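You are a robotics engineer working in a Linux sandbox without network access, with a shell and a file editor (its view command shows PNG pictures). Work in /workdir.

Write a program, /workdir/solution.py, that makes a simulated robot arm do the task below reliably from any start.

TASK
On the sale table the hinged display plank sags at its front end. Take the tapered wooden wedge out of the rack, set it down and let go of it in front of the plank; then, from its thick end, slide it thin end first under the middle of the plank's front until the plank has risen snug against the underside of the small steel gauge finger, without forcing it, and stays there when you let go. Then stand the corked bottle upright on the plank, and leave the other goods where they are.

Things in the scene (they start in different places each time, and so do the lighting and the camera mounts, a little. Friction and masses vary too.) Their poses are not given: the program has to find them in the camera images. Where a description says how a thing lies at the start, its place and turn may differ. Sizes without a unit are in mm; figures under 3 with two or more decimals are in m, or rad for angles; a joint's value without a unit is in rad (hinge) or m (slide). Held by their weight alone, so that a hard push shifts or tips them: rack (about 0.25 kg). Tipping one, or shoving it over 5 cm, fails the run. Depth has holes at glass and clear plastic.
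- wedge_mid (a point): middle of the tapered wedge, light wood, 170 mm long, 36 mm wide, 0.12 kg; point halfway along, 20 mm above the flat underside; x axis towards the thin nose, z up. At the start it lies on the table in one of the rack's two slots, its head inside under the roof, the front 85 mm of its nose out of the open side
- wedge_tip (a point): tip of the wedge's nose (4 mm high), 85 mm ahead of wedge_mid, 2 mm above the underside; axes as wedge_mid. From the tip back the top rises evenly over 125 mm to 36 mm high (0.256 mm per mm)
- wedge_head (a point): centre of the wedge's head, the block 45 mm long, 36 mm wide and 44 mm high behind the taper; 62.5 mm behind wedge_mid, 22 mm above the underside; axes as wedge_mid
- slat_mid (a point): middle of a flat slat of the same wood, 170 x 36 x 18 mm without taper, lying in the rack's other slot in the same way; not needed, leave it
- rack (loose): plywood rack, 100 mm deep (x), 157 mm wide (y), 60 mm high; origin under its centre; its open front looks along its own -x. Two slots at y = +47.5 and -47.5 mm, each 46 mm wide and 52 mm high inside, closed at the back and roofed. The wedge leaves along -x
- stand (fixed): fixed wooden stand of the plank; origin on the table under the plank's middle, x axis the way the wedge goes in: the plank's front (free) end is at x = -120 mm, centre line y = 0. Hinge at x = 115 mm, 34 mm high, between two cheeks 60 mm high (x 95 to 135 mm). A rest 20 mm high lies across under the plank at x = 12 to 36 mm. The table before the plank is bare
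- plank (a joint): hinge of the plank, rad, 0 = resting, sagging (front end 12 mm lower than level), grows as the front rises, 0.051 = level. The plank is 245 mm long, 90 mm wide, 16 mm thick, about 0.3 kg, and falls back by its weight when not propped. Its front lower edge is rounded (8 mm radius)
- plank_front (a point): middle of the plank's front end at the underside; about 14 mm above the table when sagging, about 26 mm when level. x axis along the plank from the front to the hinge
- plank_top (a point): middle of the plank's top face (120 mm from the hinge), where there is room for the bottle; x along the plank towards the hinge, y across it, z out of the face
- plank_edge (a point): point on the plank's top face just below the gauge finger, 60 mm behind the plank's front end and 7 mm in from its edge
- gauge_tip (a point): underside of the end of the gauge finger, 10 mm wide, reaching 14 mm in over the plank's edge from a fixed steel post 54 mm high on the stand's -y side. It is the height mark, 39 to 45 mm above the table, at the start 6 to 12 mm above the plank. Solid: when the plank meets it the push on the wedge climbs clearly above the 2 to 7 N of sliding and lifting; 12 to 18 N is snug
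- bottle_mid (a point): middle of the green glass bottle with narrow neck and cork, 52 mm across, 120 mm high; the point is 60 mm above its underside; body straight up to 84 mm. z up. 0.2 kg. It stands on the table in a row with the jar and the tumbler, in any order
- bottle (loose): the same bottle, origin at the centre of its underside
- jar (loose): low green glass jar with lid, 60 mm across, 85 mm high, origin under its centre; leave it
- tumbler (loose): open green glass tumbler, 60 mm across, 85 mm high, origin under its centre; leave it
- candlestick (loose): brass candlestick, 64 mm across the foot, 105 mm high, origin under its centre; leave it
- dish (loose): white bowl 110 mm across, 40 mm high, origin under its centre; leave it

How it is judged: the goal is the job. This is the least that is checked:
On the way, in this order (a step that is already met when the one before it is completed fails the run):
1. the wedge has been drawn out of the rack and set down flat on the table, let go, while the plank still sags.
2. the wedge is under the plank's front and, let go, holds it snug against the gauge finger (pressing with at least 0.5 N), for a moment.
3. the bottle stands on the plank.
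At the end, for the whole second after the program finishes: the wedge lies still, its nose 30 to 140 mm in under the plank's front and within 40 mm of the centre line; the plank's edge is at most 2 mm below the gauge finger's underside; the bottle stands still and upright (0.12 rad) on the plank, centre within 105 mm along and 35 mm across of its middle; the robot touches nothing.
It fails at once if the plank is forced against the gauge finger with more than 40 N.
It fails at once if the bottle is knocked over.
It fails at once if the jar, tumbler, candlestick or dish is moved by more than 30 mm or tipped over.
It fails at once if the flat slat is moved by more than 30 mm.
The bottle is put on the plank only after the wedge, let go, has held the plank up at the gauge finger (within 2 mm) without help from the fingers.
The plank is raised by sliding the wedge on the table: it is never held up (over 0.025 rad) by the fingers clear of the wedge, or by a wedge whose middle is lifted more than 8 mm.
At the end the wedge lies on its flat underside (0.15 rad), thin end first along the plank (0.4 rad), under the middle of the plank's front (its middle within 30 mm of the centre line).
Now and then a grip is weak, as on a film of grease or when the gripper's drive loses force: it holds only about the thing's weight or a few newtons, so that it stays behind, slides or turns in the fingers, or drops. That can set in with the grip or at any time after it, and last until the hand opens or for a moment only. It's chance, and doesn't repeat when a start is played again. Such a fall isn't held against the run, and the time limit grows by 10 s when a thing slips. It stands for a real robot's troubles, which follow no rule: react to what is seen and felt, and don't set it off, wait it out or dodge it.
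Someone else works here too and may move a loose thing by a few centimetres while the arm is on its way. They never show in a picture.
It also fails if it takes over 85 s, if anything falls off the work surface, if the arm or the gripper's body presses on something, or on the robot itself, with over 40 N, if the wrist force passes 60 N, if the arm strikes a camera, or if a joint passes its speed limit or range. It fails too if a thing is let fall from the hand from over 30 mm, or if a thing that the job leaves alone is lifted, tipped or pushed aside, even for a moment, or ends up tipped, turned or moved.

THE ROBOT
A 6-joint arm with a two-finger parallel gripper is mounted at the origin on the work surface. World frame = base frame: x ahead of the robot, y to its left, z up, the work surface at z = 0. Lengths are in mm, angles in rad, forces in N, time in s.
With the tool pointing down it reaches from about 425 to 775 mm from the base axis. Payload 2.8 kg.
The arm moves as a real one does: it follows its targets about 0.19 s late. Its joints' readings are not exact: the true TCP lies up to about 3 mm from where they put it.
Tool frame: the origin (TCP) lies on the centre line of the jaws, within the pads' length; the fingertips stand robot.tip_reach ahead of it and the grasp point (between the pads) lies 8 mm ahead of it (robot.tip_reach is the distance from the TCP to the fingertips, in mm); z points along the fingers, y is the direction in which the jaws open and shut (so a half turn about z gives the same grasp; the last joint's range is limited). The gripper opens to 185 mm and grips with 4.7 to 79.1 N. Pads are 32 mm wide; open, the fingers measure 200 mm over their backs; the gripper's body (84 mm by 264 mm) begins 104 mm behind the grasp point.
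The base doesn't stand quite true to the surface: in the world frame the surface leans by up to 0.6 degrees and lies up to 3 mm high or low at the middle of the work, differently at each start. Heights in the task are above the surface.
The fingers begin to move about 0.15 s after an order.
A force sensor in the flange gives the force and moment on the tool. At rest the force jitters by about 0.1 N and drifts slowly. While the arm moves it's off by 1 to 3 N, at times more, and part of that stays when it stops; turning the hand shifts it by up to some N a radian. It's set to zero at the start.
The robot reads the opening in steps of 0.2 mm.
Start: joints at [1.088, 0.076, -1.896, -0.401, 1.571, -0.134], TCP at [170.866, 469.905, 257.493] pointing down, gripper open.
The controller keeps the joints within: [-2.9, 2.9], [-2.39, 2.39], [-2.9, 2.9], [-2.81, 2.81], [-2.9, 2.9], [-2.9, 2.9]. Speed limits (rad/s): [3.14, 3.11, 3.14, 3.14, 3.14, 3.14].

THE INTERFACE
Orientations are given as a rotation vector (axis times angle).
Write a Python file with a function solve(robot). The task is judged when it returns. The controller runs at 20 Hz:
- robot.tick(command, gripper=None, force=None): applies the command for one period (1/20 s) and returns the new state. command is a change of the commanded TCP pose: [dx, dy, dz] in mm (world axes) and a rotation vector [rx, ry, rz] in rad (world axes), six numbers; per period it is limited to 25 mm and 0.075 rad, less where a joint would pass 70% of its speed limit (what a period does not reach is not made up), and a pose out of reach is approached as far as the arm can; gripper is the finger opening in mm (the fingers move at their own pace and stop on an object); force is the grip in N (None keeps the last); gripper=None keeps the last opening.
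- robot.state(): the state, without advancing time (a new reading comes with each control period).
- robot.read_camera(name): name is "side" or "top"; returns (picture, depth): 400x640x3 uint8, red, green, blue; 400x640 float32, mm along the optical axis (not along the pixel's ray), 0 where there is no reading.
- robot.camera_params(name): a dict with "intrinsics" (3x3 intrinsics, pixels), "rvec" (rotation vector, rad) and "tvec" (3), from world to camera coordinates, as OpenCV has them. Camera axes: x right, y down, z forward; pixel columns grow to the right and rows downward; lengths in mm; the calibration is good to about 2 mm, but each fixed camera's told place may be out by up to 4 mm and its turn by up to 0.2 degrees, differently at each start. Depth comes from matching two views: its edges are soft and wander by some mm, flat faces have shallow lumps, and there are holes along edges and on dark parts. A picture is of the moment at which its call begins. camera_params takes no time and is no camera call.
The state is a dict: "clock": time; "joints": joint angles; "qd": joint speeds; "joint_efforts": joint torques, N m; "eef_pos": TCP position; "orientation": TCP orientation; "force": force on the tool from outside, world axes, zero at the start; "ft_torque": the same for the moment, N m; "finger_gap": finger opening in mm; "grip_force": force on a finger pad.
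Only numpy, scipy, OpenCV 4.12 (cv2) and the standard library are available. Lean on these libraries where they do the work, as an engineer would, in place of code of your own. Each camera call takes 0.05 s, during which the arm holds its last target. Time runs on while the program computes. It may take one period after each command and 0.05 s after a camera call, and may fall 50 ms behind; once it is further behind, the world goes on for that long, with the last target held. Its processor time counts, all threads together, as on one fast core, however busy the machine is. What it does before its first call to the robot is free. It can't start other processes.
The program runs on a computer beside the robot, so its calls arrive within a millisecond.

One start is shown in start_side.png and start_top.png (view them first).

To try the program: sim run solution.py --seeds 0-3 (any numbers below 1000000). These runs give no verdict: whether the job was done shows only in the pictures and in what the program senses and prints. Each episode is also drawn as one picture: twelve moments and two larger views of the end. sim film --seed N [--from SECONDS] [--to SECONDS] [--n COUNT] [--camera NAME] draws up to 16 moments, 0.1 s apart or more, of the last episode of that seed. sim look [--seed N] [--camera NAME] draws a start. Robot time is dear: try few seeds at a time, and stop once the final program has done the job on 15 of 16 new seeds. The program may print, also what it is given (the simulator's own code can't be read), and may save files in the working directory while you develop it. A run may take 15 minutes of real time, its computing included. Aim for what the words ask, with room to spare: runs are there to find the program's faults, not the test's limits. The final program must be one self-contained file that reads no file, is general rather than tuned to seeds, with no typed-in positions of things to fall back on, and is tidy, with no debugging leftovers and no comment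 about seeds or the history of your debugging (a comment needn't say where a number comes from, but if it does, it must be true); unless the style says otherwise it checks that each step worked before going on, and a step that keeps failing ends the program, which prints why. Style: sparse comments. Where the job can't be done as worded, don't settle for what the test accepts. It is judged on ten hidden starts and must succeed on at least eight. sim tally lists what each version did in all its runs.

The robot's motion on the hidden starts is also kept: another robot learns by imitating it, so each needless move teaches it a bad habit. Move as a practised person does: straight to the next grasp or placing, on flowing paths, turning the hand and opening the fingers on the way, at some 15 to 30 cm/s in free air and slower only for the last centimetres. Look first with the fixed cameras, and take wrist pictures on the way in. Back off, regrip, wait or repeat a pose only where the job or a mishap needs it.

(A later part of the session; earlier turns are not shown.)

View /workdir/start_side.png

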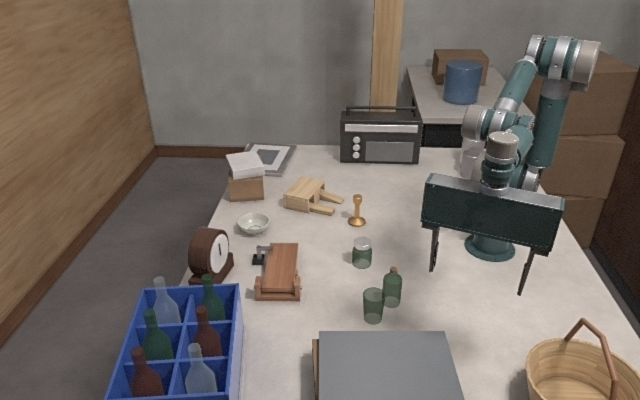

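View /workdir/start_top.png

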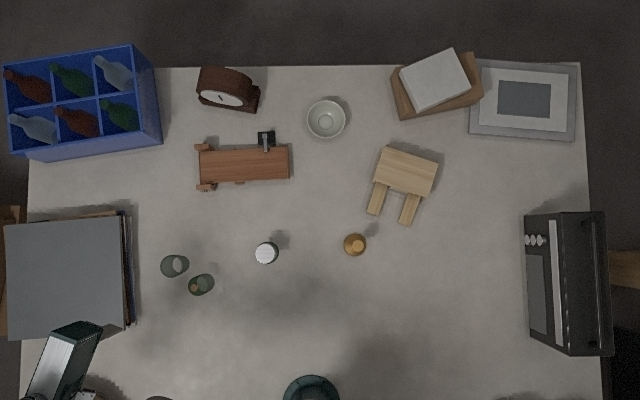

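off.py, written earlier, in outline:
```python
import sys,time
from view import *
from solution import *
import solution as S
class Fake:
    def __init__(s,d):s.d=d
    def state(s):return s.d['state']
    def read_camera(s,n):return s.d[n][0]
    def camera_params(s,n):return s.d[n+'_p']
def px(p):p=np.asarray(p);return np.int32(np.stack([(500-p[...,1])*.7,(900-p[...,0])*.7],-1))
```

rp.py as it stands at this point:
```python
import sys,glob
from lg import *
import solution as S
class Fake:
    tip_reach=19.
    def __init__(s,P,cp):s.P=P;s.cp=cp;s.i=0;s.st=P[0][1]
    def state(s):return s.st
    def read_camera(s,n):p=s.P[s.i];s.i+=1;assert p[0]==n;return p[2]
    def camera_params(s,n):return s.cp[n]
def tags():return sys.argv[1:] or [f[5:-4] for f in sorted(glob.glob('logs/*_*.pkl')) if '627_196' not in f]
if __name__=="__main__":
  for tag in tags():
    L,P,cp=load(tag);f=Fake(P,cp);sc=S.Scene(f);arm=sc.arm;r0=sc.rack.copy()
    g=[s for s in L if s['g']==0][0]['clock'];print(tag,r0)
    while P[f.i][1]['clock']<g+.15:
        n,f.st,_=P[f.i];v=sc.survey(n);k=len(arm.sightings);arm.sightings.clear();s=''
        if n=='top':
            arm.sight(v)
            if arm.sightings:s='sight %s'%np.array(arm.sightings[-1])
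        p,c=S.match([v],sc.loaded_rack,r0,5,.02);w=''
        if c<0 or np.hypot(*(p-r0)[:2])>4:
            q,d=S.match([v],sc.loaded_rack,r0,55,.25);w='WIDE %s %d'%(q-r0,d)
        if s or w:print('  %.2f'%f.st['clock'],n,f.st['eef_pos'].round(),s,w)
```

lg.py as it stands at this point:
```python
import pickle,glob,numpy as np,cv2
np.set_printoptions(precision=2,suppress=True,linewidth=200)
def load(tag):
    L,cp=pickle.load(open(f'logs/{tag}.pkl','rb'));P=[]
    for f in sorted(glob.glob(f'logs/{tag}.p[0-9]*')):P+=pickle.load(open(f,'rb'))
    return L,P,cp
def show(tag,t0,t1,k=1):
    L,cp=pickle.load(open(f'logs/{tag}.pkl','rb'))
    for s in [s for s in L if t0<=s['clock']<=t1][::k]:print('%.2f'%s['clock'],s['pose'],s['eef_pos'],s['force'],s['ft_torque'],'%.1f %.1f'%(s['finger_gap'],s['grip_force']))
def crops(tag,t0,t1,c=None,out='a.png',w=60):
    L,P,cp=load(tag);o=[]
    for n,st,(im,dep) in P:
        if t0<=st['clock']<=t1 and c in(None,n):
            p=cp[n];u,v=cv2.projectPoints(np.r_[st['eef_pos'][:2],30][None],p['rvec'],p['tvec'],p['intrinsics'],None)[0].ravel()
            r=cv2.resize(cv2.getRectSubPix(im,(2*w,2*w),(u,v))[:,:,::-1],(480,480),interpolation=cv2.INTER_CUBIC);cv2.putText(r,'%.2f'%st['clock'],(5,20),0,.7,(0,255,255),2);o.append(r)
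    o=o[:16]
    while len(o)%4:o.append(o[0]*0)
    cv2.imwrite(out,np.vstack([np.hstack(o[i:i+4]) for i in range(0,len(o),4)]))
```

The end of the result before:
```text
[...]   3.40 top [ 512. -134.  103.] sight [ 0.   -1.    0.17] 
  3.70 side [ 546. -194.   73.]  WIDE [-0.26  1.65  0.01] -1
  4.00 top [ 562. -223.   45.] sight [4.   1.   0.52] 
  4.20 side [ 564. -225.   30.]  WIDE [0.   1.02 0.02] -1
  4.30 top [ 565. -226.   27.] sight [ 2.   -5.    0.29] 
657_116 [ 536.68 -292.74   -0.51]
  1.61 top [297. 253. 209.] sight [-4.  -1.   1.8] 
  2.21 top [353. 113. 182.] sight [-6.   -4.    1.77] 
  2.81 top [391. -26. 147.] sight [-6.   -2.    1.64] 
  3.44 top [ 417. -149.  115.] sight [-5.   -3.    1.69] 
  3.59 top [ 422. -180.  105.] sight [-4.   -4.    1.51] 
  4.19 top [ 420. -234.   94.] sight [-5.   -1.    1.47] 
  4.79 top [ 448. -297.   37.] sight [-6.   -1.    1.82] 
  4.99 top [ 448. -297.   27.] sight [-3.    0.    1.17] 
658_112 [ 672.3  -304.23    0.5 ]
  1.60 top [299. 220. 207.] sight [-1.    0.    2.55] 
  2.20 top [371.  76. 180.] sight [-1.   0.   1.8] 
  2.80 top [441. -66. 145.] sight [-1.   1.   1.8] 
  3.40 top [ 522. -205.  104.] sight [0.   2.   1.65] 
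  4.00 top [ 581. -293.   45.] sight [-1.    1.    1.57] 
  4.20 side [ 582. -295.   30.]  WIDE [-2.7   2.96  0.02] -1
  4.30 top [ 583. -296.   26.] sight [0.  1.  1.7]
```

```bash
cd /workdir && f=$(sim film --seed 101 --from 4.5 --to 8 --camera side | awk '{print $2}'); python3 - $f <<'E'
import cv2,numpy as np,sys
R=[]
for f in('pics/part_6_101.png',sys.argv[1]):
    im=cv2.imread(f);o=[]
    for k in range(8):
        r,c=divmod(k,4);o.append(cv2.resize(im[r*225+55:r*225+125,c*300+120:c*300+195],(375,350),interpolation=cv2.INTER_CUBIC))
    R.append([np.hstack(o[i:i+4]) for i in(0,4)])
cv2.imwrite('a.png',np.vstack([R[0][0],R[1][0],R[0][1],R[1][1]]))
E
python3 - <<'E'
import sys;sys.argv=sys.argv[:1]
from off import *
d=D[14]
for k in range(3):
    class F(Fake):
        def read_camera(s,n):return s.d[n][k]
    j=Job(F(d));print(j.scene.rack,j.scene.goods);print(np.array(j.scene.clutter));print(plan(j,False)[0])
E
```

View /workdir/a.png

```text
[ 672.05 -303.96    0.5 ] {'jar': array([469.23, 109.18]), 'candlestick': array([ 384.14, -125.66]), 'tumbler': array([461.04, 263.8 ])}
[[ 869.89 -376.68    0.21   64.19  128.63    0.    -50.    134.89]
 [ 858.82  217.05    1.36   77.71   38.86    0.    -50.    172.38]
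 [ 783.5   582.35    0.16   85.54  159.58    0.    -50.    151.31]
 [ 832.91  -50.36    0.      0.      0.     56.84  -50.     37.68]
 [ 792.96 -540.28    0.     29.37   47.11    0.    -50.     24.  ]
 [ 369.93  637.34    0.05  151.64  149.9     0.    -50.     90.15]
 [ 339.93 -653.44    0.05  166.45   61.07    0.    -50.    242.29]
 [  13.35  548.33    0.16   29.48   24.47    0.    -50.     97.47]]
{'direct': True, 'behind': True, 'tight': False, 'room': np.float64(93.0), 'dyaw': np.float64(0.0), 'pitch': np.float64(0.0), 'z': 14, 'croom': np.float64(8.0), 'rmin': 548, 'tg': array([-129.98,   -7.4 ,   -0.06]), 'T': array([0.03, 0.02, 0.  , 1.06])}
[ 671.96 -304.03    0.5 ] {'jar': array([470.51, 109.2 ]), 'candlestick': array([ 384.15, -125.52]), 'tumbler': array([461.04, 263.79])}
[[ 868.11 -372.64    0.21   64.19  123.91    0.    -50.    134.73]
 [ 783.72  579.38    0.16   85.56  156.71    0.    -50.    150.64]
 [ 858.05  216.92    1.36   76.8    38.6     0.    -50.    173.09]
 [ 832.36  -51.52    0.      0.      0.     57.13  -50.     36.64]
 [ 795.83 -570.71    0.89   21.34   20.81    0.    -50.     23.75]
 [ 787.93 -512.96    1.47   16.56   28.2     0.    -50.     23.17]
 [ 368.58  639.25    0.1   149.63  151.15    0.    -50.     89.98]
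 [ 340.33 -651.22    0.    165.55   56.81    0.    -50.    241.92]
 [  16.7   547.37    0.99   32.2    21.35    0.    -50.     96.18]
 [  79.54  502.81    0.58   11.79   13.96    0.    -50.    286.89]]
{'direct': True, 'behind': True, 'tight': False, 'room': np.float64(92.2), 'dyaw': np.float64(0.0), 'pitch': np.float64(0.0), 'z': 14, 'croom': np.float64(8.0), 'rmin': 548, 'tg': array([-129.98,   -7.4 ,   -0.06]), 'T': array([0.03, 0.01, 0.  , 0.69])}
[ 672.33 -303.92    0.5 ] {'jar': array([470.03, 108.84]), 'candlestick': array([ 384.5, -125.2]), 'tumbler': array([461.05, 263.8 ])}
[[ 866.73 -365.35    0.21   64.95  116.35    0.    -50.    134.59]
 [ 732.28  549.28    0.58   74.93  177.8     0.    -50.    150.94]
 [ 857.85  218.72    1.41   79.71   38.19    0.    -50.    172.73]
 [ 833.59  -51.49    0.      0.      0.     55.09  -50.     36.96]
 [ 821.18  547.79    0.52   12.98   22.55    0.    -50.    132.81]
 [ 793.33 -507.49    0.79   20.72   12.94    0.    -50.     22.42]
 [ 785.8  -569.05    0.52   24.28   37.13    0.    -50.     22.89]
 [ 753.9  -619.71    1.1    16.84   18.69    0.    -50.     23.41]
 [ 370.96  639.7     0.1   150.21  151.83    0.    -50.     90.48]
 [ 339.44 -654.04    0.    166.45   60.39    0.    -50.    242.18]
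 [  13.56  550.52    0.05   28.02   29.25    0.    -50.     97.26]]
{'direct': True, 'behind': True, 'tight': False, 'room': np.float64(91.3), 'dyaw': np.float64(0.0), 'pitch': np.float64(0.0), 'z': 14, 'croom': np.float64(8.0), 'rmin': 522, 'tg': array([-130.,   -0.,    0.]), 'T': array([0.03, 0.14, 0.01, 0.58])}
```

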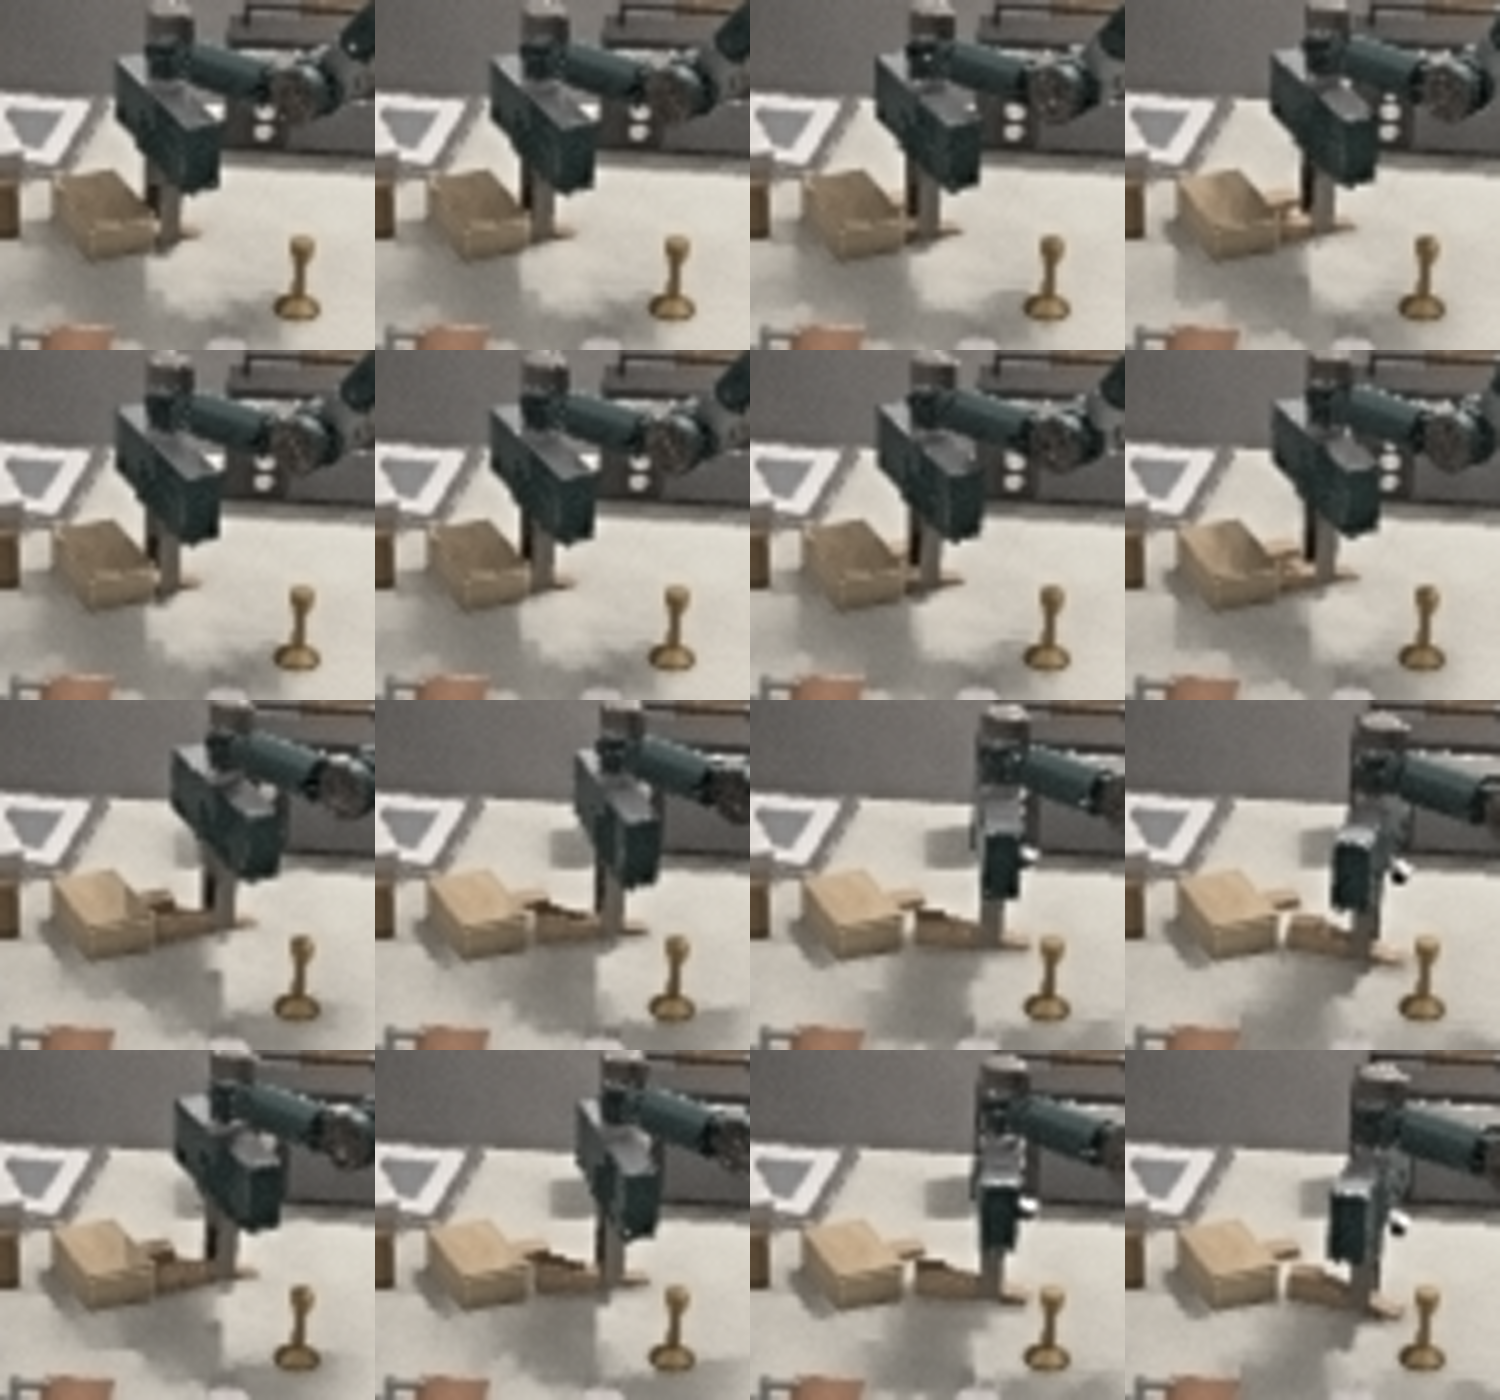

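```bash
cd /workdir && cat > cl.py <<'E'
from rp import *
from scipy.spatial.transform import Rotation
for tag in tags():
    L,P,cp=load(tag);f=Fake(P,cp);sc=S.Scene(f);arm=sc.arm
    G=[i for i,s in enumerate(L) if s['g']==0][0];e=[i for i,s in enumerate(L) if i>G and s['g']==60][0]
    while P[f.i][1]['clock']<L[G]['clock']:
        n,f.st,_=P[f.i];v=sc.look(n)
        if n=='top':arm.sight(v)
    arm.offset=np.median(arm.sightings,axis=0)
    held=S.relative(L[G]['pose'][S.FLAT],sc.wedge);sh=S.wedge_shape(held,4.5);rows=[]
    for s in L[G:e]:
        arm.state=s;arm.pose=s['pose'];a=arm.actual();ob=[S.solid(sc.rack,50,78.5,60),S.solid(sc.slat,85,18,18)]
        tail=S.relative(sc.mouth,S.compose(S.compose(a[S.FLAT],*held),-85))
        rows.append(np.r_[s['clock'],tail,S.clearance(s['pose'],sh,ob),S.clearance(a,sh,ob),np.hypot(*(a-s['pose'])[:2]),a[3]-s['pose'][3],S.place((0,0,-sc.mouth[2]),s['force'])])
    rows=np.array(rows);k=np.argmax(rows[:,1]>7)
    if len(sys.argv)>1:print(rows[::2])
    print(tag,'cmd',rows[k:,4:6].min(0),'act',rows[k+3:,6:8].min(0),'tail y in slot',rows[:k,2].min().round(1),rows[:k,2].max().round(1))
E
python3 cl.py 658_112; python3 cl.py
```

```text
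[[   4.3   -85.14   -1.16    0.    -49.     59.    -47.85   60.12    1.14    0.     -2.91    1.2     0.24]
 [   4.6   -85.48   -0.17    0.    -49.     59.    -48.83   59.16    0.5     0.     -2.68    0.84    1.19]
 [   4.7   -85.53   -0.04   -0.    -49.     59.    -48.96   59.04    1.4    -0.     -2.61    0.53    2.12]
 [   4.85  -85.11    0.29    0.    -49.     59.    -49.31   58.63   12.5     0.     -3.31    0.39   -0.88]
 [   4.95  -80.6     1.16    0.    -49.     59.    -50.21   57.61   19.02    0.     -4.39    1.32   -1.08]
 [   5.1   -66.17    0.17   -0.    -45.12   59.    -49.17   58.83   21.05   -0.     -3.39    1.49   -1.21]
 [   5.2   -55.58    0.38    0.    -34.12   59.    -49.38   58.59   21.47    0.     -3.26    1.5    -1.15]
 [   5.35  -38.92    0.13   -0.    -17.62   59.    -38.93   58.87   21.3    -0.     -3.6     1.49   -1.2 ]
 [   5.45  -28.29    0.2     0.     -6.62   59.    -28.3    58.79   21.67    0.     -3.3     1.82   -1.19]
 [   5.6   -11.62   -0.08   -0.      7.51   59.43  -11.64   59.09   19.23    0.     -3.54    1.55   -1.76]
 [   5.7    -1.8     0.03   -0.     10.67   62.23   -1.87   58.98   14.66    0.03   -2.99    1.26   -1.17]
 [   5.85    8.46   -2.4    -0.03   14.03   69.73    8.     61.5    20.33    0.11   -3.37    2.29   -1.7 ]
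 [   5.95   12.42   -4.98   -0.08   14.43   75.21   11.16   64.28   24.7     0.13   -1.87    2.62   -0.75]
 [   6.1    18.51  -11.62   -0.18   13.96   82.56   15.7    71.42   26.73    0.15   -2.27    1.99   -1.33]
 [   6.2    19.49  -14.95   -0.27   13.95   86.91   15.39   75.28   27.26    0.15   -3.07    2.51   -1.09]
 [   6.35   19.5   -22.19   -0.38   14.45   92.76   14.76   83.41   26.17    0.16   -3.49    2.96   -0.9 ]
 [   6.45   18.86  -24.65   -0.47   14.51   96.33   13.88   86.66   25.97    0.16   -3.9     4.93   -1.31]
 [   6.6    17.51  -30.04   -0.6    14.15  101.38   14.51   93.3    25.25    0.17   -2.91    4.27   -1.39]
 [   6.7    16.55  -31.84   -0.69   13.97  104.62   14.12   96.12   25.19    0.16   -4.08    4.05   -0.59]
 [   6.85   14.29  -36.03   -0.81   13.7   109.3    14.23  101.83   25.37    0.17   -3.23    4.75   -0.24]
 [   6.95   12.73  -37.63   -0.9    13.55  112.26   13.65  104.64   25.71    0.16   -3.43    5.59   -0.82]
 [   7.1     8.99  -41.6    -1.02   13.74  116.35   13.81  110.31   26.98    0.16   -3.27    6.47   -1.19]
 [   7.2     6.52  -43.5    -1.11   14.39  118.84   14.08  113.48   28.22    0.15   -2.74    5.64   -1.32]
 [   7.35   -1.06  -45.06   -1.22   14.34  122.27   13.37  116.76   29.73    0.15   -2.02    5.7    -0.67]
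 [   7.45   -5.65  -46.27   -1.31   16.37  124.37   14.2   119.27   31.01    0.14   -2.3     6.14   -1.91]
 [   7.6   -15.9   -47.69   -1.42   19.26  127.26   14.35  122.35   32.35    0.14   -2.29    6.83   -0.43]
 [   7.7   -22.24  -48.8    -1.5    19.18  127.18   16.68  124.68   33.57    0.14   -2.1     6.51   -0.87]
 [   7.85  -35.29  -49.58   -1.6    18.63  126.63   18.13  126.13   34.33    0.14   -2.01    7.27   -1.06]
 [   7.95  -43.11  -50.63   -1.67   18.33  126.33   18.06  126.06   35.44    0.13   -0.4     7.06   -1.43]
 [   8.1   -58.39  -51.13   -1.77   18.2   126.62   17.07  125.07   35.56    0.13   -1.12    7.76   -1.22]
 [   8.2   -67.42  -52.35   -1.84   19.08  128.02   17.21  125.21   35.17    0.12   -1.15    8.33   -1.05]
 [   8.35  -83.78  -53.18   -1.93   23.49  130.4    16.68  125.43   24.83    0.09   -2.26    8.94   -0.95]
 [   8.45  -91.25  -54.64   -1.98   24.73  131.02   18.33  127.15   15.56    0.05   -1.87    8.86   -1.24]
 [   8.6   -98.45  -55.49   -2.02   25.03  131.16   21.56  128.74    5.25    0.01   -0.98    8.66   -0.36]
 [   8.7  -100.14  -56.14   -2.03   25.04  131.17   22.9   129.59    2.7     0.     -0.89    8.87   -0.79]
 [   8.85 -101.19  -57.24   -2.03   25.04  131.17   24.35  130.84    1.08    0.     -0.93    8.55   -1.09]
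 [   8.95 -101.79  -57.49   -2.03   25.04  131.17   24.89  131.21    0.47   -0.     -0.89    8.79   -0.79]]
658_112 cmd [13.52 69.73] act [13.19 69.33] tail y in slot -1.7 1.2
509_184 cmd [12.76 12.87] act [12.75 13.16] tail y in slot -1.1 0.8
509_185 cmd [12.75 12.97] act [12.86 13.11] tail y in slot -1.1 0.8
524_71 cmd [14.31 13.13] act [16.29 13.53] tail y in slot -7.1 2.0
544_247 cmd [12.6  13.19] act [ 9.79 13.63] tail y in slot -1.3 4.8
545_249 cmd [12.94 13.14] act [ 8.59 13.78] tail y in slot -0.7 5.9
558_80 cmd [12.71 13.33] act [12.17 14.29] tail y in slot -1.5 3.6
569_237 cmd [13.33 80.51] act [ 9.48 79.65] tail y in slot -2.8 0.0
576_234 cmd [13.86 12.7 ] act [10.56 14.43] tail y in slot -1.5 1.2
577_95 cmd [10.98 12.67] act [10.91 14.63] tail y in slot -7.8 2.4
578_96 cmd [10.87 12.9 ] act [10.84 14.09] tail y in slot -7.7 2.4
584_262 cmd [13.25 13.25] act [12.25 13.3 ] tail y in slot -1.3 1.7
594_124 cmd [11.71 39.7 ] act [11.11 39.95] tail y in slot -7.2 0.4
613_285 cmd [13.47 84.32] act [ 7.1  83.78] tail y in slot -9.8 -0.6
Traceback (most recent call last):
  File "/workdir/cl.py", line 17, in <module>
    print(tag,'cmd',rows[k:,4:6].min(0),'act',rows[k+3:,6:8].min(0),'tail y in slot',rows[:k,2].min().round(1),rows[:k,2].max().round(1))
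                                                                                     ~~~~~~~~~~~~~~^^
ValueError: zero-size array to reduction operation minimum which has no identity
```

```bash
cd /workdir && ls -t pics/part_*101.png | head -3; python3 - $(ls -t pics/part_*101.png | head -1) <<'E'
import cv2,numpy as np,sys
R=[]
for f in('pics/part_6_101.png',sys.argv[1]):
    im=cv2.imread(f);o=[]
    for k in range(8,12):
        r,c=divmod(k,4);o.append(cv2.resize(im[r*225+65:r*225+125,c*300+120:c*300+180],(400,400),interpolation=cv2.INTER_CUBIC))
    R.append(np.hstack(o))
R.append(np.clip(128+2*(R[0].astype(int)-R[1]),0,255).astype('u1'))
cv2.imwrite('a.png',np.vstack(R))
from lg import *
crops('658_112',6.3,11,'top','b.png',50)
show('658_112',9.2,11.5,2)
E
```

View /workdir/a.png

View /workdir/b.png

```text
pics/part_7_101.png
pics/part_6_101.png
pics/part_3_101.png
9.20 [664.81 -78.23   5.5   -1.54   0.  ] [663.96 -76.84  25.32] [ 4.87 -7.31  0.52] [0.09 0.13 0.33] 47.5 0.0
9.35 [664.84 -79.12   5.61  -1.54   0.  ] [664.   -76.77  25.21] [ 4.7  -7.17  0.32] [0.1  0.1  0.32] 59.3 0.0
9.45 [665.05 -85.63   6.42  -1.54   0.  ] [663.92 -76.76  25.06] [ 4.53 -7.05  0.33] [0.09 0.12 0.32] 59.9 0.0
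9.55 [665.47 -98.62   8.04  -1.54   0.  ] [664.17 -77.87  25.3 ] [ 4.88 -5.77  0.17] [0.21 0.1  0.34] 60.0 0.0
9.65 [ 666.08 -117.44   10.38   -1.54    0.  ] [664.56 -85.95  26.38] [ 4.72 -5.94 -0.11] [0.23 0.11 0.35] 60.0 0.0
9.75 [ 666.73 -137.28   12.85   -1.54    0.  ] [ 665.07 -101.19   28.26] [ 5.28 -5.91  0.01] [0.15 0.1  0.32] 60.0 0.0
9.85 [ 667.37 -157.11   15.31   -1.54    0.  ] [ 665.67 -120.52   30.73] [ 4.17 -6.87  1.29] [0.11 0.11 0.33] 60.0 0.0
9.95 [ 668.01 -176.95   17.78   -1.54    0.  ] [ 666.17 -140.84   33.25] [ 5.47 -7.1   0.28] [0.09 0.11 0.34] 60.0 0.0
10.05 [ 668.59 -194.57   19.97   -1.54    0.  ] [ 666.66 -160.96   35.76] [ 4.41 -6.96  0.32] [0.09 0.12 0.34] 60.0 0.0
10.15 [ 668.95 -205.83   21.37   -1.54    0.  ] [ 667.22 -179.92   38.2 ] [ 4.98 -7.06  0.18] [0.03 0.09 0.32] 60.0 0.0
10.25 [ 669.1  -210.45   21.95   -1.54    0.  ] [ 667.67 -195.05   40.23] [ 5.44 -7.74 -0.35] [0.01 0.12 0.33] 60.0 0.0
10.35 [ 669.12 -210.87   22.     -1.54    0.  ] [ 667.93 -204.13   41.39] [ 5.08 -7.57  0.27] [0.02 0.11 0.33] 60.0 0.0
10.45 [ 669.12 -210.87   22.     -1.54    0.  ] [ 667.98 -207.71   41.78] [ 4.93 -7.7   0.49] [0.06 0.11 0.34] 60.0 0.0
10.55 [ 669.12 -210.87   22.     -1.54    0.  ] [ 668.02 -208.47   41.85] [ 4.85 -7.05  0.08] [0.09 0.09 0.34] 48.3 0.0
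10.65 [ 669.12 -210.87   22.     -1.54    0.  ] [ 668.15 -208.45   41.93] [ 5.04 -5.99 -0.35] [0.33 0.14 0.28] 30.4 4.5
10.80 [ 669.08 -209.87   22.     -1.54    0.  ] [ 668.19 -208.57   42.  ] [ 4.71 -6.72 -0.72] [0.22 0.17 0.29] 22.5 5.3
10.90 [ 668.99 -206.87   22.     -1.54    0.  ] [ 668.17 -208.64   41.99] [ 4.88 -6.58 -0.9 ] [0.23 0.16 0.3 ] 22.2 4.6
11.00 [ 668.89 -203.87   22.     -1.54    0.  ] [ 668.17 -208.64   41.99] [ 4.83 -6.58 -0.66] [0.21 0.12 0.3 ] 22.2 4.5
11.10 [ 668.69 -197.87   22.     -1.54    0.  ] [ 667.98 -207.52   41.53] [ 5.27 -8.27  0.12] [0.05 0.11 0.36] 22.0 0.0
11.20 [ 668.47 -190.88   22.     -1.54    0.  ] [ 667.09 -202.71   39.93] [ 4.61 -7.31  0.38] [0.12 0.07 0.34] 22.0 0.2
11.30 [ 668.24 -183.88   22.     -1.54    0.  ] [ 666.84 -195.71   40.04] [ 4.33 -8.27 -0.49] [0.04 0.11 0.34] 22.0 0.1
11.40 [ 668.01 -176.88   22.     -1.54    0.  ] [ 667.08 -188.13   40.92] [ 5.07 -7.93  0.8 ] [0.07 0.09 0.35] 22.0 0.1
11.50 [ 667.78 -169.89   22.     -1.54    0.  ] [ 667.18 -180.7    41.52] [ 4.58 -7.54  0.24] [0.07 0.09 0.34] 22.0 0.1
```

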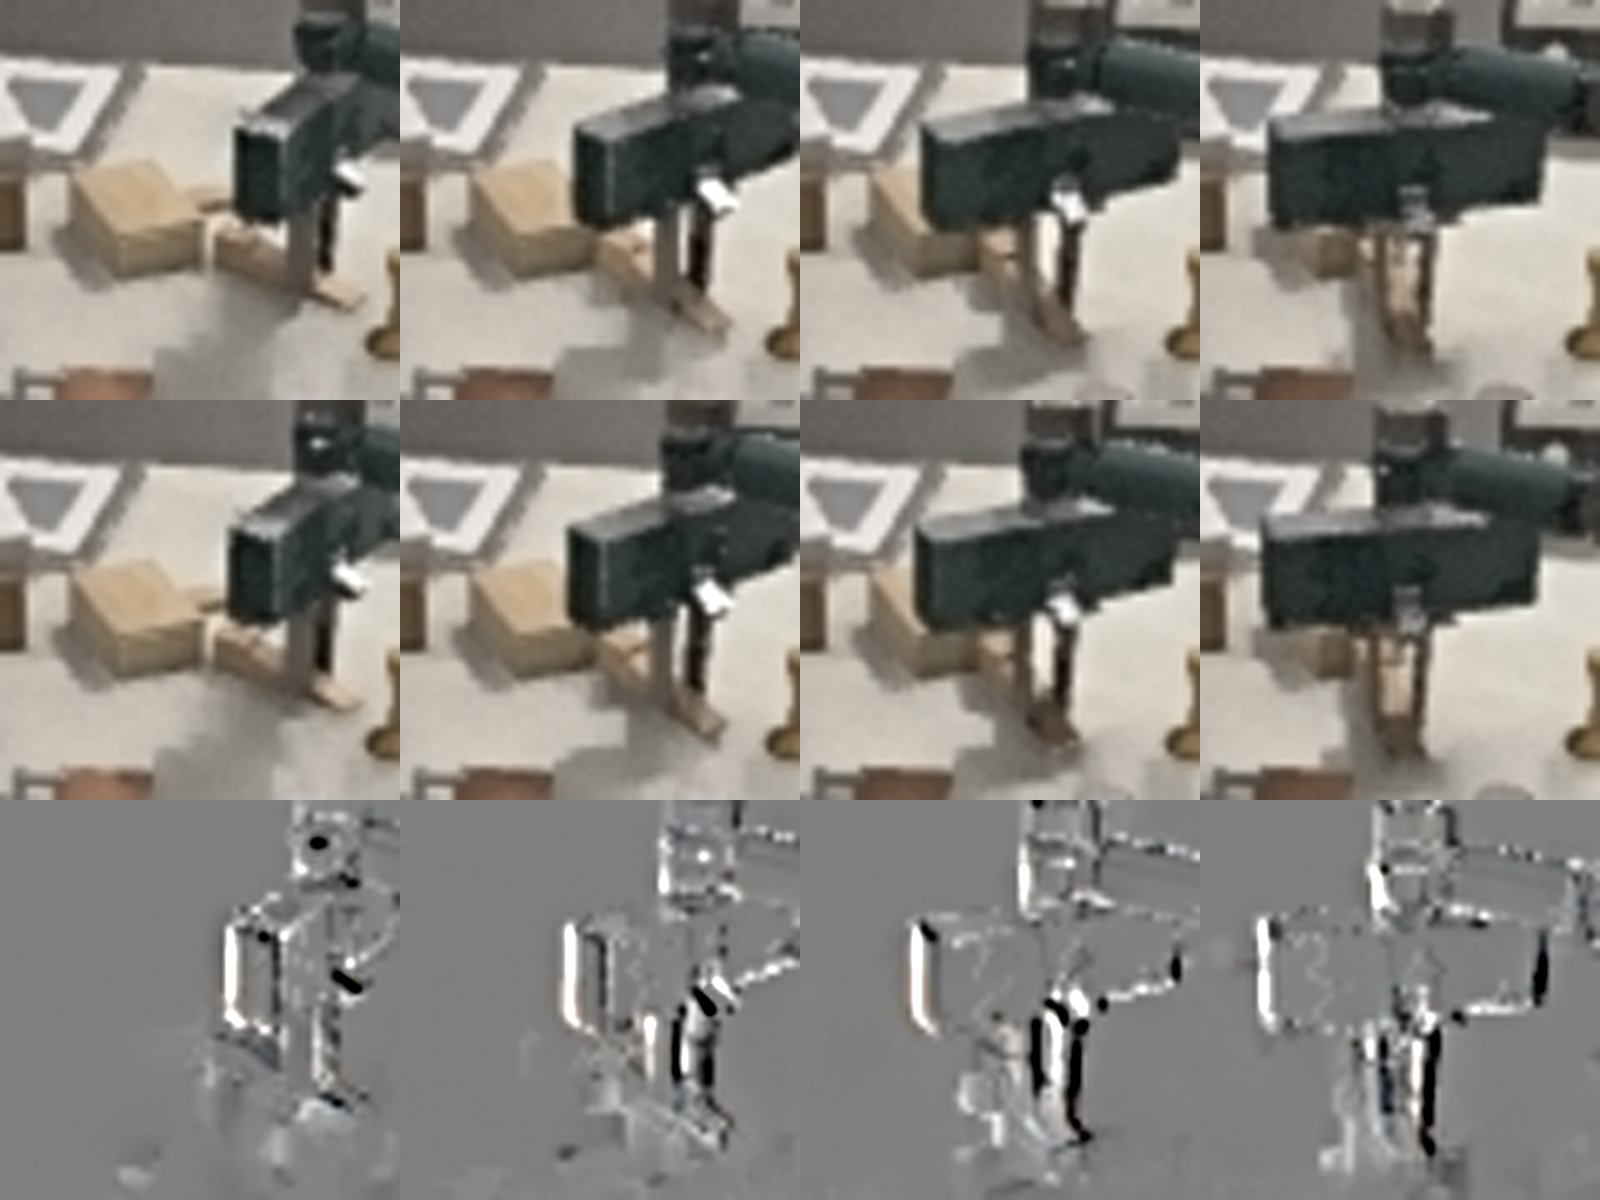

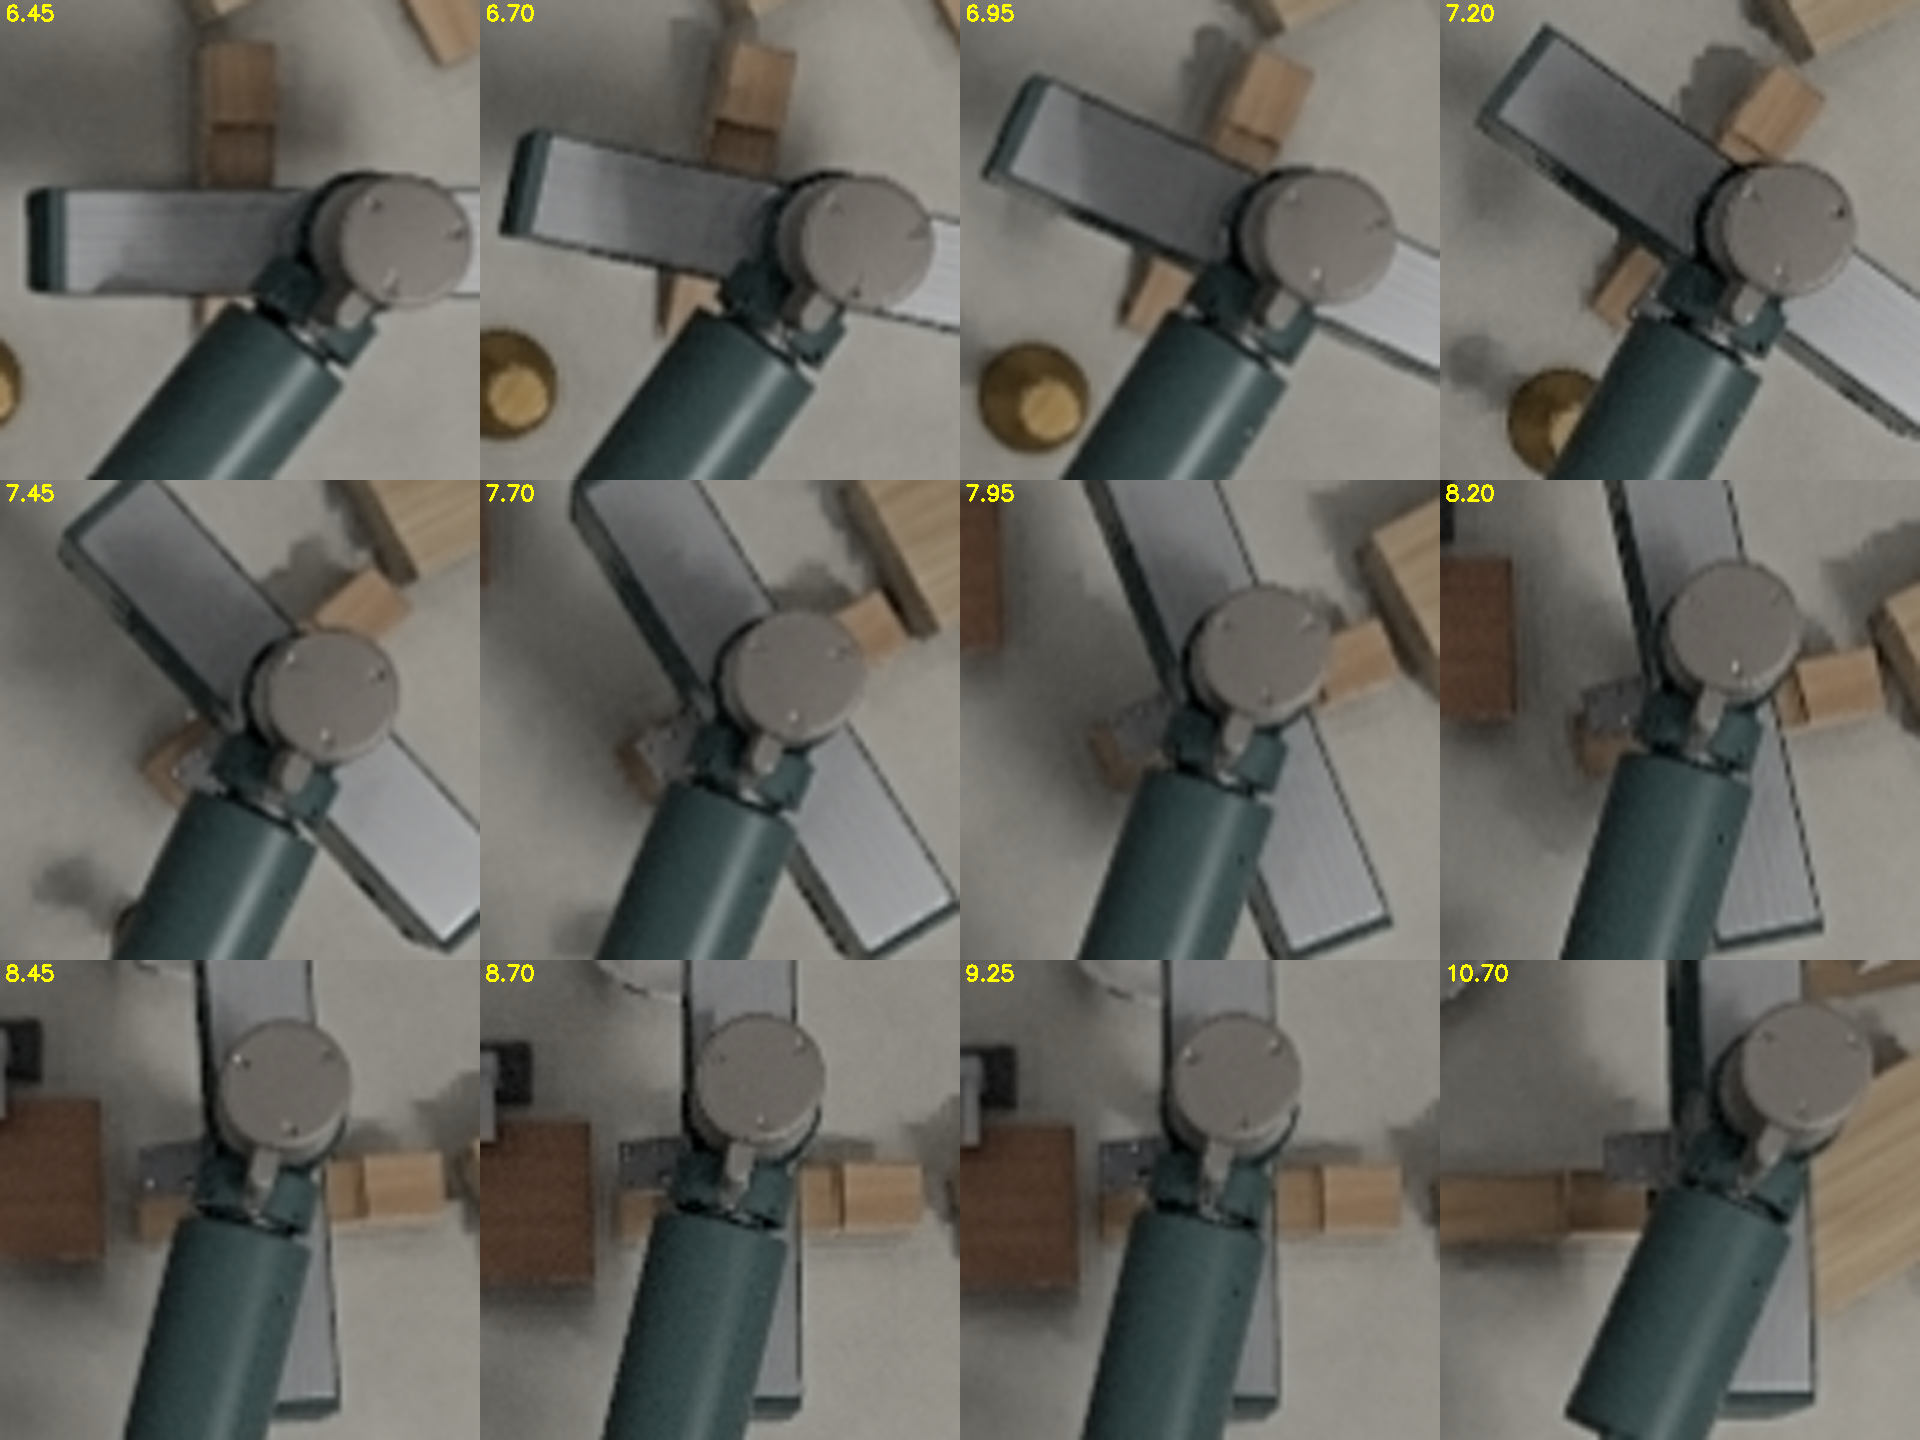

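```bash
cd /workdir && cat > par.py <<'E'
from off import *
def paths(hand,wedge,mouth,play,swing,side,tilt):
    tail = relative(mouth, compose(wedge, -85));held = relative(wedge, hand[FLAT])
    x = np.linspace(tail[0], 8 + 18 * swing, 50)
    inside = np.maximum(-x, 1)
    ramp = np.clip((x - x[0]) / min(25, x[-1] - x[0]), 0, 1)
    yaw = side * ramp * np.minimum(swing, np.arctan(2 * play / inside)) + (1 - ramp) * tail[2]
    pitch = ramp * np.minimum(tilt, 4 / np.clip(inside+18*abs(np.sin(yaw)),1, 45))
    lift = np.minimum((x - x[0]) / 3, 1.5 if tilt else 3)
    y = (1 - ramp) * tail[1] + ramp * np.minimum(x / 2, 0) * np.tan(yaw) + np.maximum(x, 0) * np.tan(yaw)-ramp*side*18*(1-np.cos(yaw))
    arm = 85 + held[0]
    ahead = arm * np.cos(pitch) - hand[2] * np.sin(pitch)
    frames = place(mouth, np.c_[x + ahead * np.cos(yaw), y + ahead * np.sin(yaw), yaw])
    frames[:, 2] += hand[3] - tail[2]
    return hand_at(frames, lift + arm * np.sin(pitch) + hand[2] * np.cos(pitch), -np.cos(held[2]) * pitch)
for i in (4,6,7,8,11,13,15):
    j=Job(Fake(D[i]));sc=j.scene;hand=j.wedge_grasp();held=relative(hand[FLAT],sc.wedge);shape=np.r_[hand_shape(36),wedge_shape(held,NOSE_HEIGHT)]
    ob=sc.obstacles('wedge','rack','slat');print(i,sc.stand,sc.slot,'candle',local(sc.mouth,sc.goods['candlestick']))
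    for play in(0,1,2,3,4,5,6,7.5):
        R=[(clearance(paths(hand,sc.wedge,sc.mouth,play,sw,sd,t),shape,ob).min(0),sw,sd,t) for sw in((0,) if play==0 else (.08,.16,.25,.45,.6)) for sd in(1,-1) for t in(0,.1,.2)]
        b=max(R,key=lambda r:round(r[0].min())-r[1]-r[3]);b0=max([r for r in R if r[3]==0],key=lambda r:r[0].min())
        print('   ',play,'%.1f'%b[0].min(),b[1:],np.array(ob[b[0].argmin()])[[0,1,5,7]],'no tilt %.1f'%b0[0].min())
sc=Job(Fake(D[15])).scene;print(local(sc.stand,place(sc.rack,block(-135,50,-78.5,78.5,0,0)[::2,:2]))-[FRONT,0],relative(sc.stand,sc.rack),{k:local(sc.stand,v)-[FRONT,0] for k,v in sc.goods.items()})
E
python3 par.py
```

```text
4 [594.32 124.86   1.4 ] 47.5 candle [138.44 -47.95]
    0 6.7 (0, 1, 0.2) [ 343.96 -143.35   32.     10.  ] no tilt -2.5
    1 9.8 (0.16, 1, 0.1) [ 343.96 -143.35   32.     10.  ] no tilt 6.7
    2 14.9 (0.25, 1, 0.1) [ 343.96 -143.35   32.     10.  ] no tilt 13.4
    3 20.2 (0.25, 1, 0.1) [ 343.96 -143.35   32.     10.  ] no tilt 16.5
    4 24.2 (0.25, 1, 0.2) [ 343.96 -143.35   32.     10.  ] no tilt 16.5
    5 26.2 (0.25, 1, 0.2) [ 343.96 -143.35   32.     10.  ] no tilt 16.5
    6 27.6 (0.25, 1, 0.2) [ 343.96 -143.35   32.     10.  ] no tilt 16.5
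    7.5 27.6 (0.25, 1, 0.2) [ 343.96 -143.35   32.     10.  ] no tilt 16.5
6 [656.86 116.45   1.67] -47.5 candle [151.27  -6.38]
    0 -22.6 (0, 1, 0) [ 341.34 -229.1    11.    105.  ] no tilt -22.6
    1 -4.7 (0.16, 1, 0.2) [ 341.34 -229.1    11.    105.  ] no tilt -13.0
    2 1.5 (0.25, 1, 0.2) [ 341.34 -229.1    22.     16.  ] no tilt -7.4
    3 2.6 (0.25, 1, 0.2) [ 341.34 -229.1    22.     16.  ] no tilt -7.0
    4 6.3 (0.45, 1, 0.1) [ 341.34 -229.1    32.     10.  ] no tilt -3.5
    5 6.8 (0.45, 1, 0.1) [ 341.34 -229.1    32.     10.  ] no tilt 2.0
    6 9.7 (0.45, 1, 0.1) [ 341.34 -229.1    32.     10.  ] no tilt 7.0
    7.5 15.5 (0.45, 1, 0.2) [ 341.34 -229.1    32.     10.  ] no tilt 13.7
7 [627.16 197.31   1.52] -47.5 candle [  10.06 -336.07]
    0 -35.0 (0, 1, 0.2) [ 344.16 -660.02    0.    241.13] no tilt -41.1
    1 -24.3 (0.16, -1, 0.1) [ 344.16 -660.02    0.    241.13] no tilt -26.4
    2 -19.9 (0.25, -1, 0.1) [ 344.16 -660.02    0.    241.13] no tilt -21.5
    3 -16.9 (0.25, -1, 0.1) [ 344.16 -660.02    0.    241.13] no tilt -18.6
    4 -15.9 (0.25, -1, 0.1) [ 344.16 -660.02    0.    241.13] no tilt -17.4
    5 -15.1 (0.25, -1, 0.1) [ 344.16 -660.02    0.    241.13] no tilt -16.4
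    6 -14.4 (0.45, -1, 0.1) [ 344.16 -660.02    0.    241.13] no tilt -15.9
    7.5 -14.0 (0.25, -1, 0.1) [ 344.16 -660.02    0.    241.13] no tilt -14.7
8 [578.73  97.17   1.46] 47.5 candle [178.92  -9.48]
    0 -5.1 (0, 1, 0.2) [ 427.51 -167.43   11.    105.  ] no tilt -13.0
    1 15.1 (0.25, 1, 0.2) [ 427.51 -167.43   32.     10.  ] no tilt -4.3
    2 15.7 (0.25, 1, 0.2) [ 427.51 -167.43   32.     10.  ] no tilt 5.7
    3 18.4 (0.25, 1, 0.2) [ 427.51 -167.43   32.     10.  ] no tilt 13.3
    4 22.5 (0.45, 1, 0.2) [ 427.51 -167.43   32.     10.  ] no tilt 16.5
    5 27.1 (0.45, 1, 0.2) [ 427.51 -167.43   32.     10.  ] no tilt 16.5
    6 31.7 (0.45, 1, 0.2) [ 427.51 -167.43   32.     10.  ] no tilt 16.5
    7.5 35.7 (0.45, 1, 0.2) [ 427.51 -167.43   32.     10.  ] no tilt 16.5
11 [524.25  71.14   1.38] 47.5 candle [170.81 -15.6 ]
    0 -13.3 (0, 1, 0) [ 345.32 -157.06   11.    105.  ] no tilt -13.3
    1 11.3 (0.16, 1, 0.2) [ 345.32 -157.06   32.     10.  ] no tilt -7.0
    2 12.3 (0.16, 1, 0.2) [ 345.32 -157.06   32.     10.  ] no tilt 2.9
    3 15.1 (0.25, 1, 0.2) [ 345.32 -157.06   32.     10.  ] no tilt 10.7
    4 19.4 (0.25, 1, 0.2) [ 345.32 -157.06   32.     10.  ] no tilt 16.5
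    5 24.1 (0.45, 1, 0.1) [ 345.32 -157.06   32.     10.  ] no tilt 16.5
    6 28.9 (0.45, 1, 0.2) [ 345.32 -157.06   32.     10.  ] no tilt 16.5
    7.5 34.6 (0.45, 1, 0.2) [ 345.32 -157.06   16.    105.  ] no tilt 16.5
13 [558.29  80.37   1.44] -47.5 candle [ 153.74 -292.58]
    0 14.8 (0, 1, 0.2) [ 339.38 -651.17    0.    241.52] no tilt 8.3
    1 25.6 (0.16, -1, 0.1) [ 339.38 -651.17    0.    241.52] no tilt 23.4
    2 30.2 (0.25, -1, 0.1) [ 339.38 -651.17    0.    241.52] no tilt 28.4
    3 33.6 (0.25, -1, 0.1) [ 339.38 -651.17    0.    241.52] no tilt 32.1
    4 36.5 (0.25, -1, 0.1) [ 339.38 -651.17    0.    241.52] no tilt 35.0
    5 39.2 (0.45, -1, 0.1) [ 339.38 -651.17    0.    241.52] no tilt 36.8
    6 41.0 (0.45, -1, 0.1) [ 339.38 -651.17    0.    241.52] no tilt 38.2
    7.5 42.6 (0.45, -1, 0.1) [ 339.38 -651.17    0.    241.52] no tilt 40.0
15 [588.93  81.56   1.72] -47.5 candle [ 176.86 -109.99]
    0 54.1 (0, 1, 0.2) [ 416.11 -127.87   16.    105.  ] no tilt 23.1
    1 52.6 (0.08, -1, 0.2) [ 416.11 -127.87   32.     10.  ] no tilt 32.1
    2 52.6 (0.08, -1, 0.2) [ 416.11 -127.87   32.     10.  ] no tilt 32.1
    3 52.6 (0.08, -1, 0.2) [ 416.11 -127.87   32.     10.  ] no tilt 32.1
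    4 52.6 (0.08, -1, 0.2) [ 416.11 -127.87   32.     10.  ] no tilt 32.1
    5 52.6 (0.08, -1, 0.2) [ 416.11 -127.87   32.     10.  ] no tilt 32.1
    6 52.6 (0.08, -1, 0.2) [ 416.11 -127.87   32.     10.  ] no tilt 33.9
    7.5 52.6 (0.08, -1, 0.2) [ 416.11 -127.87   32.     10.  ] no tilt 37.6
[[-222.08  151.94]
 [ -71.    109.26]
 [-272.38  -26.09]
 [-121.29  -68.77]] [-303.24    0.69   -1.85] {'candlestick': array([-61.43, 202.01]), 'jar': array([394.05, 182.25]), 'tumbler': array([164.27, 160.15])}
```

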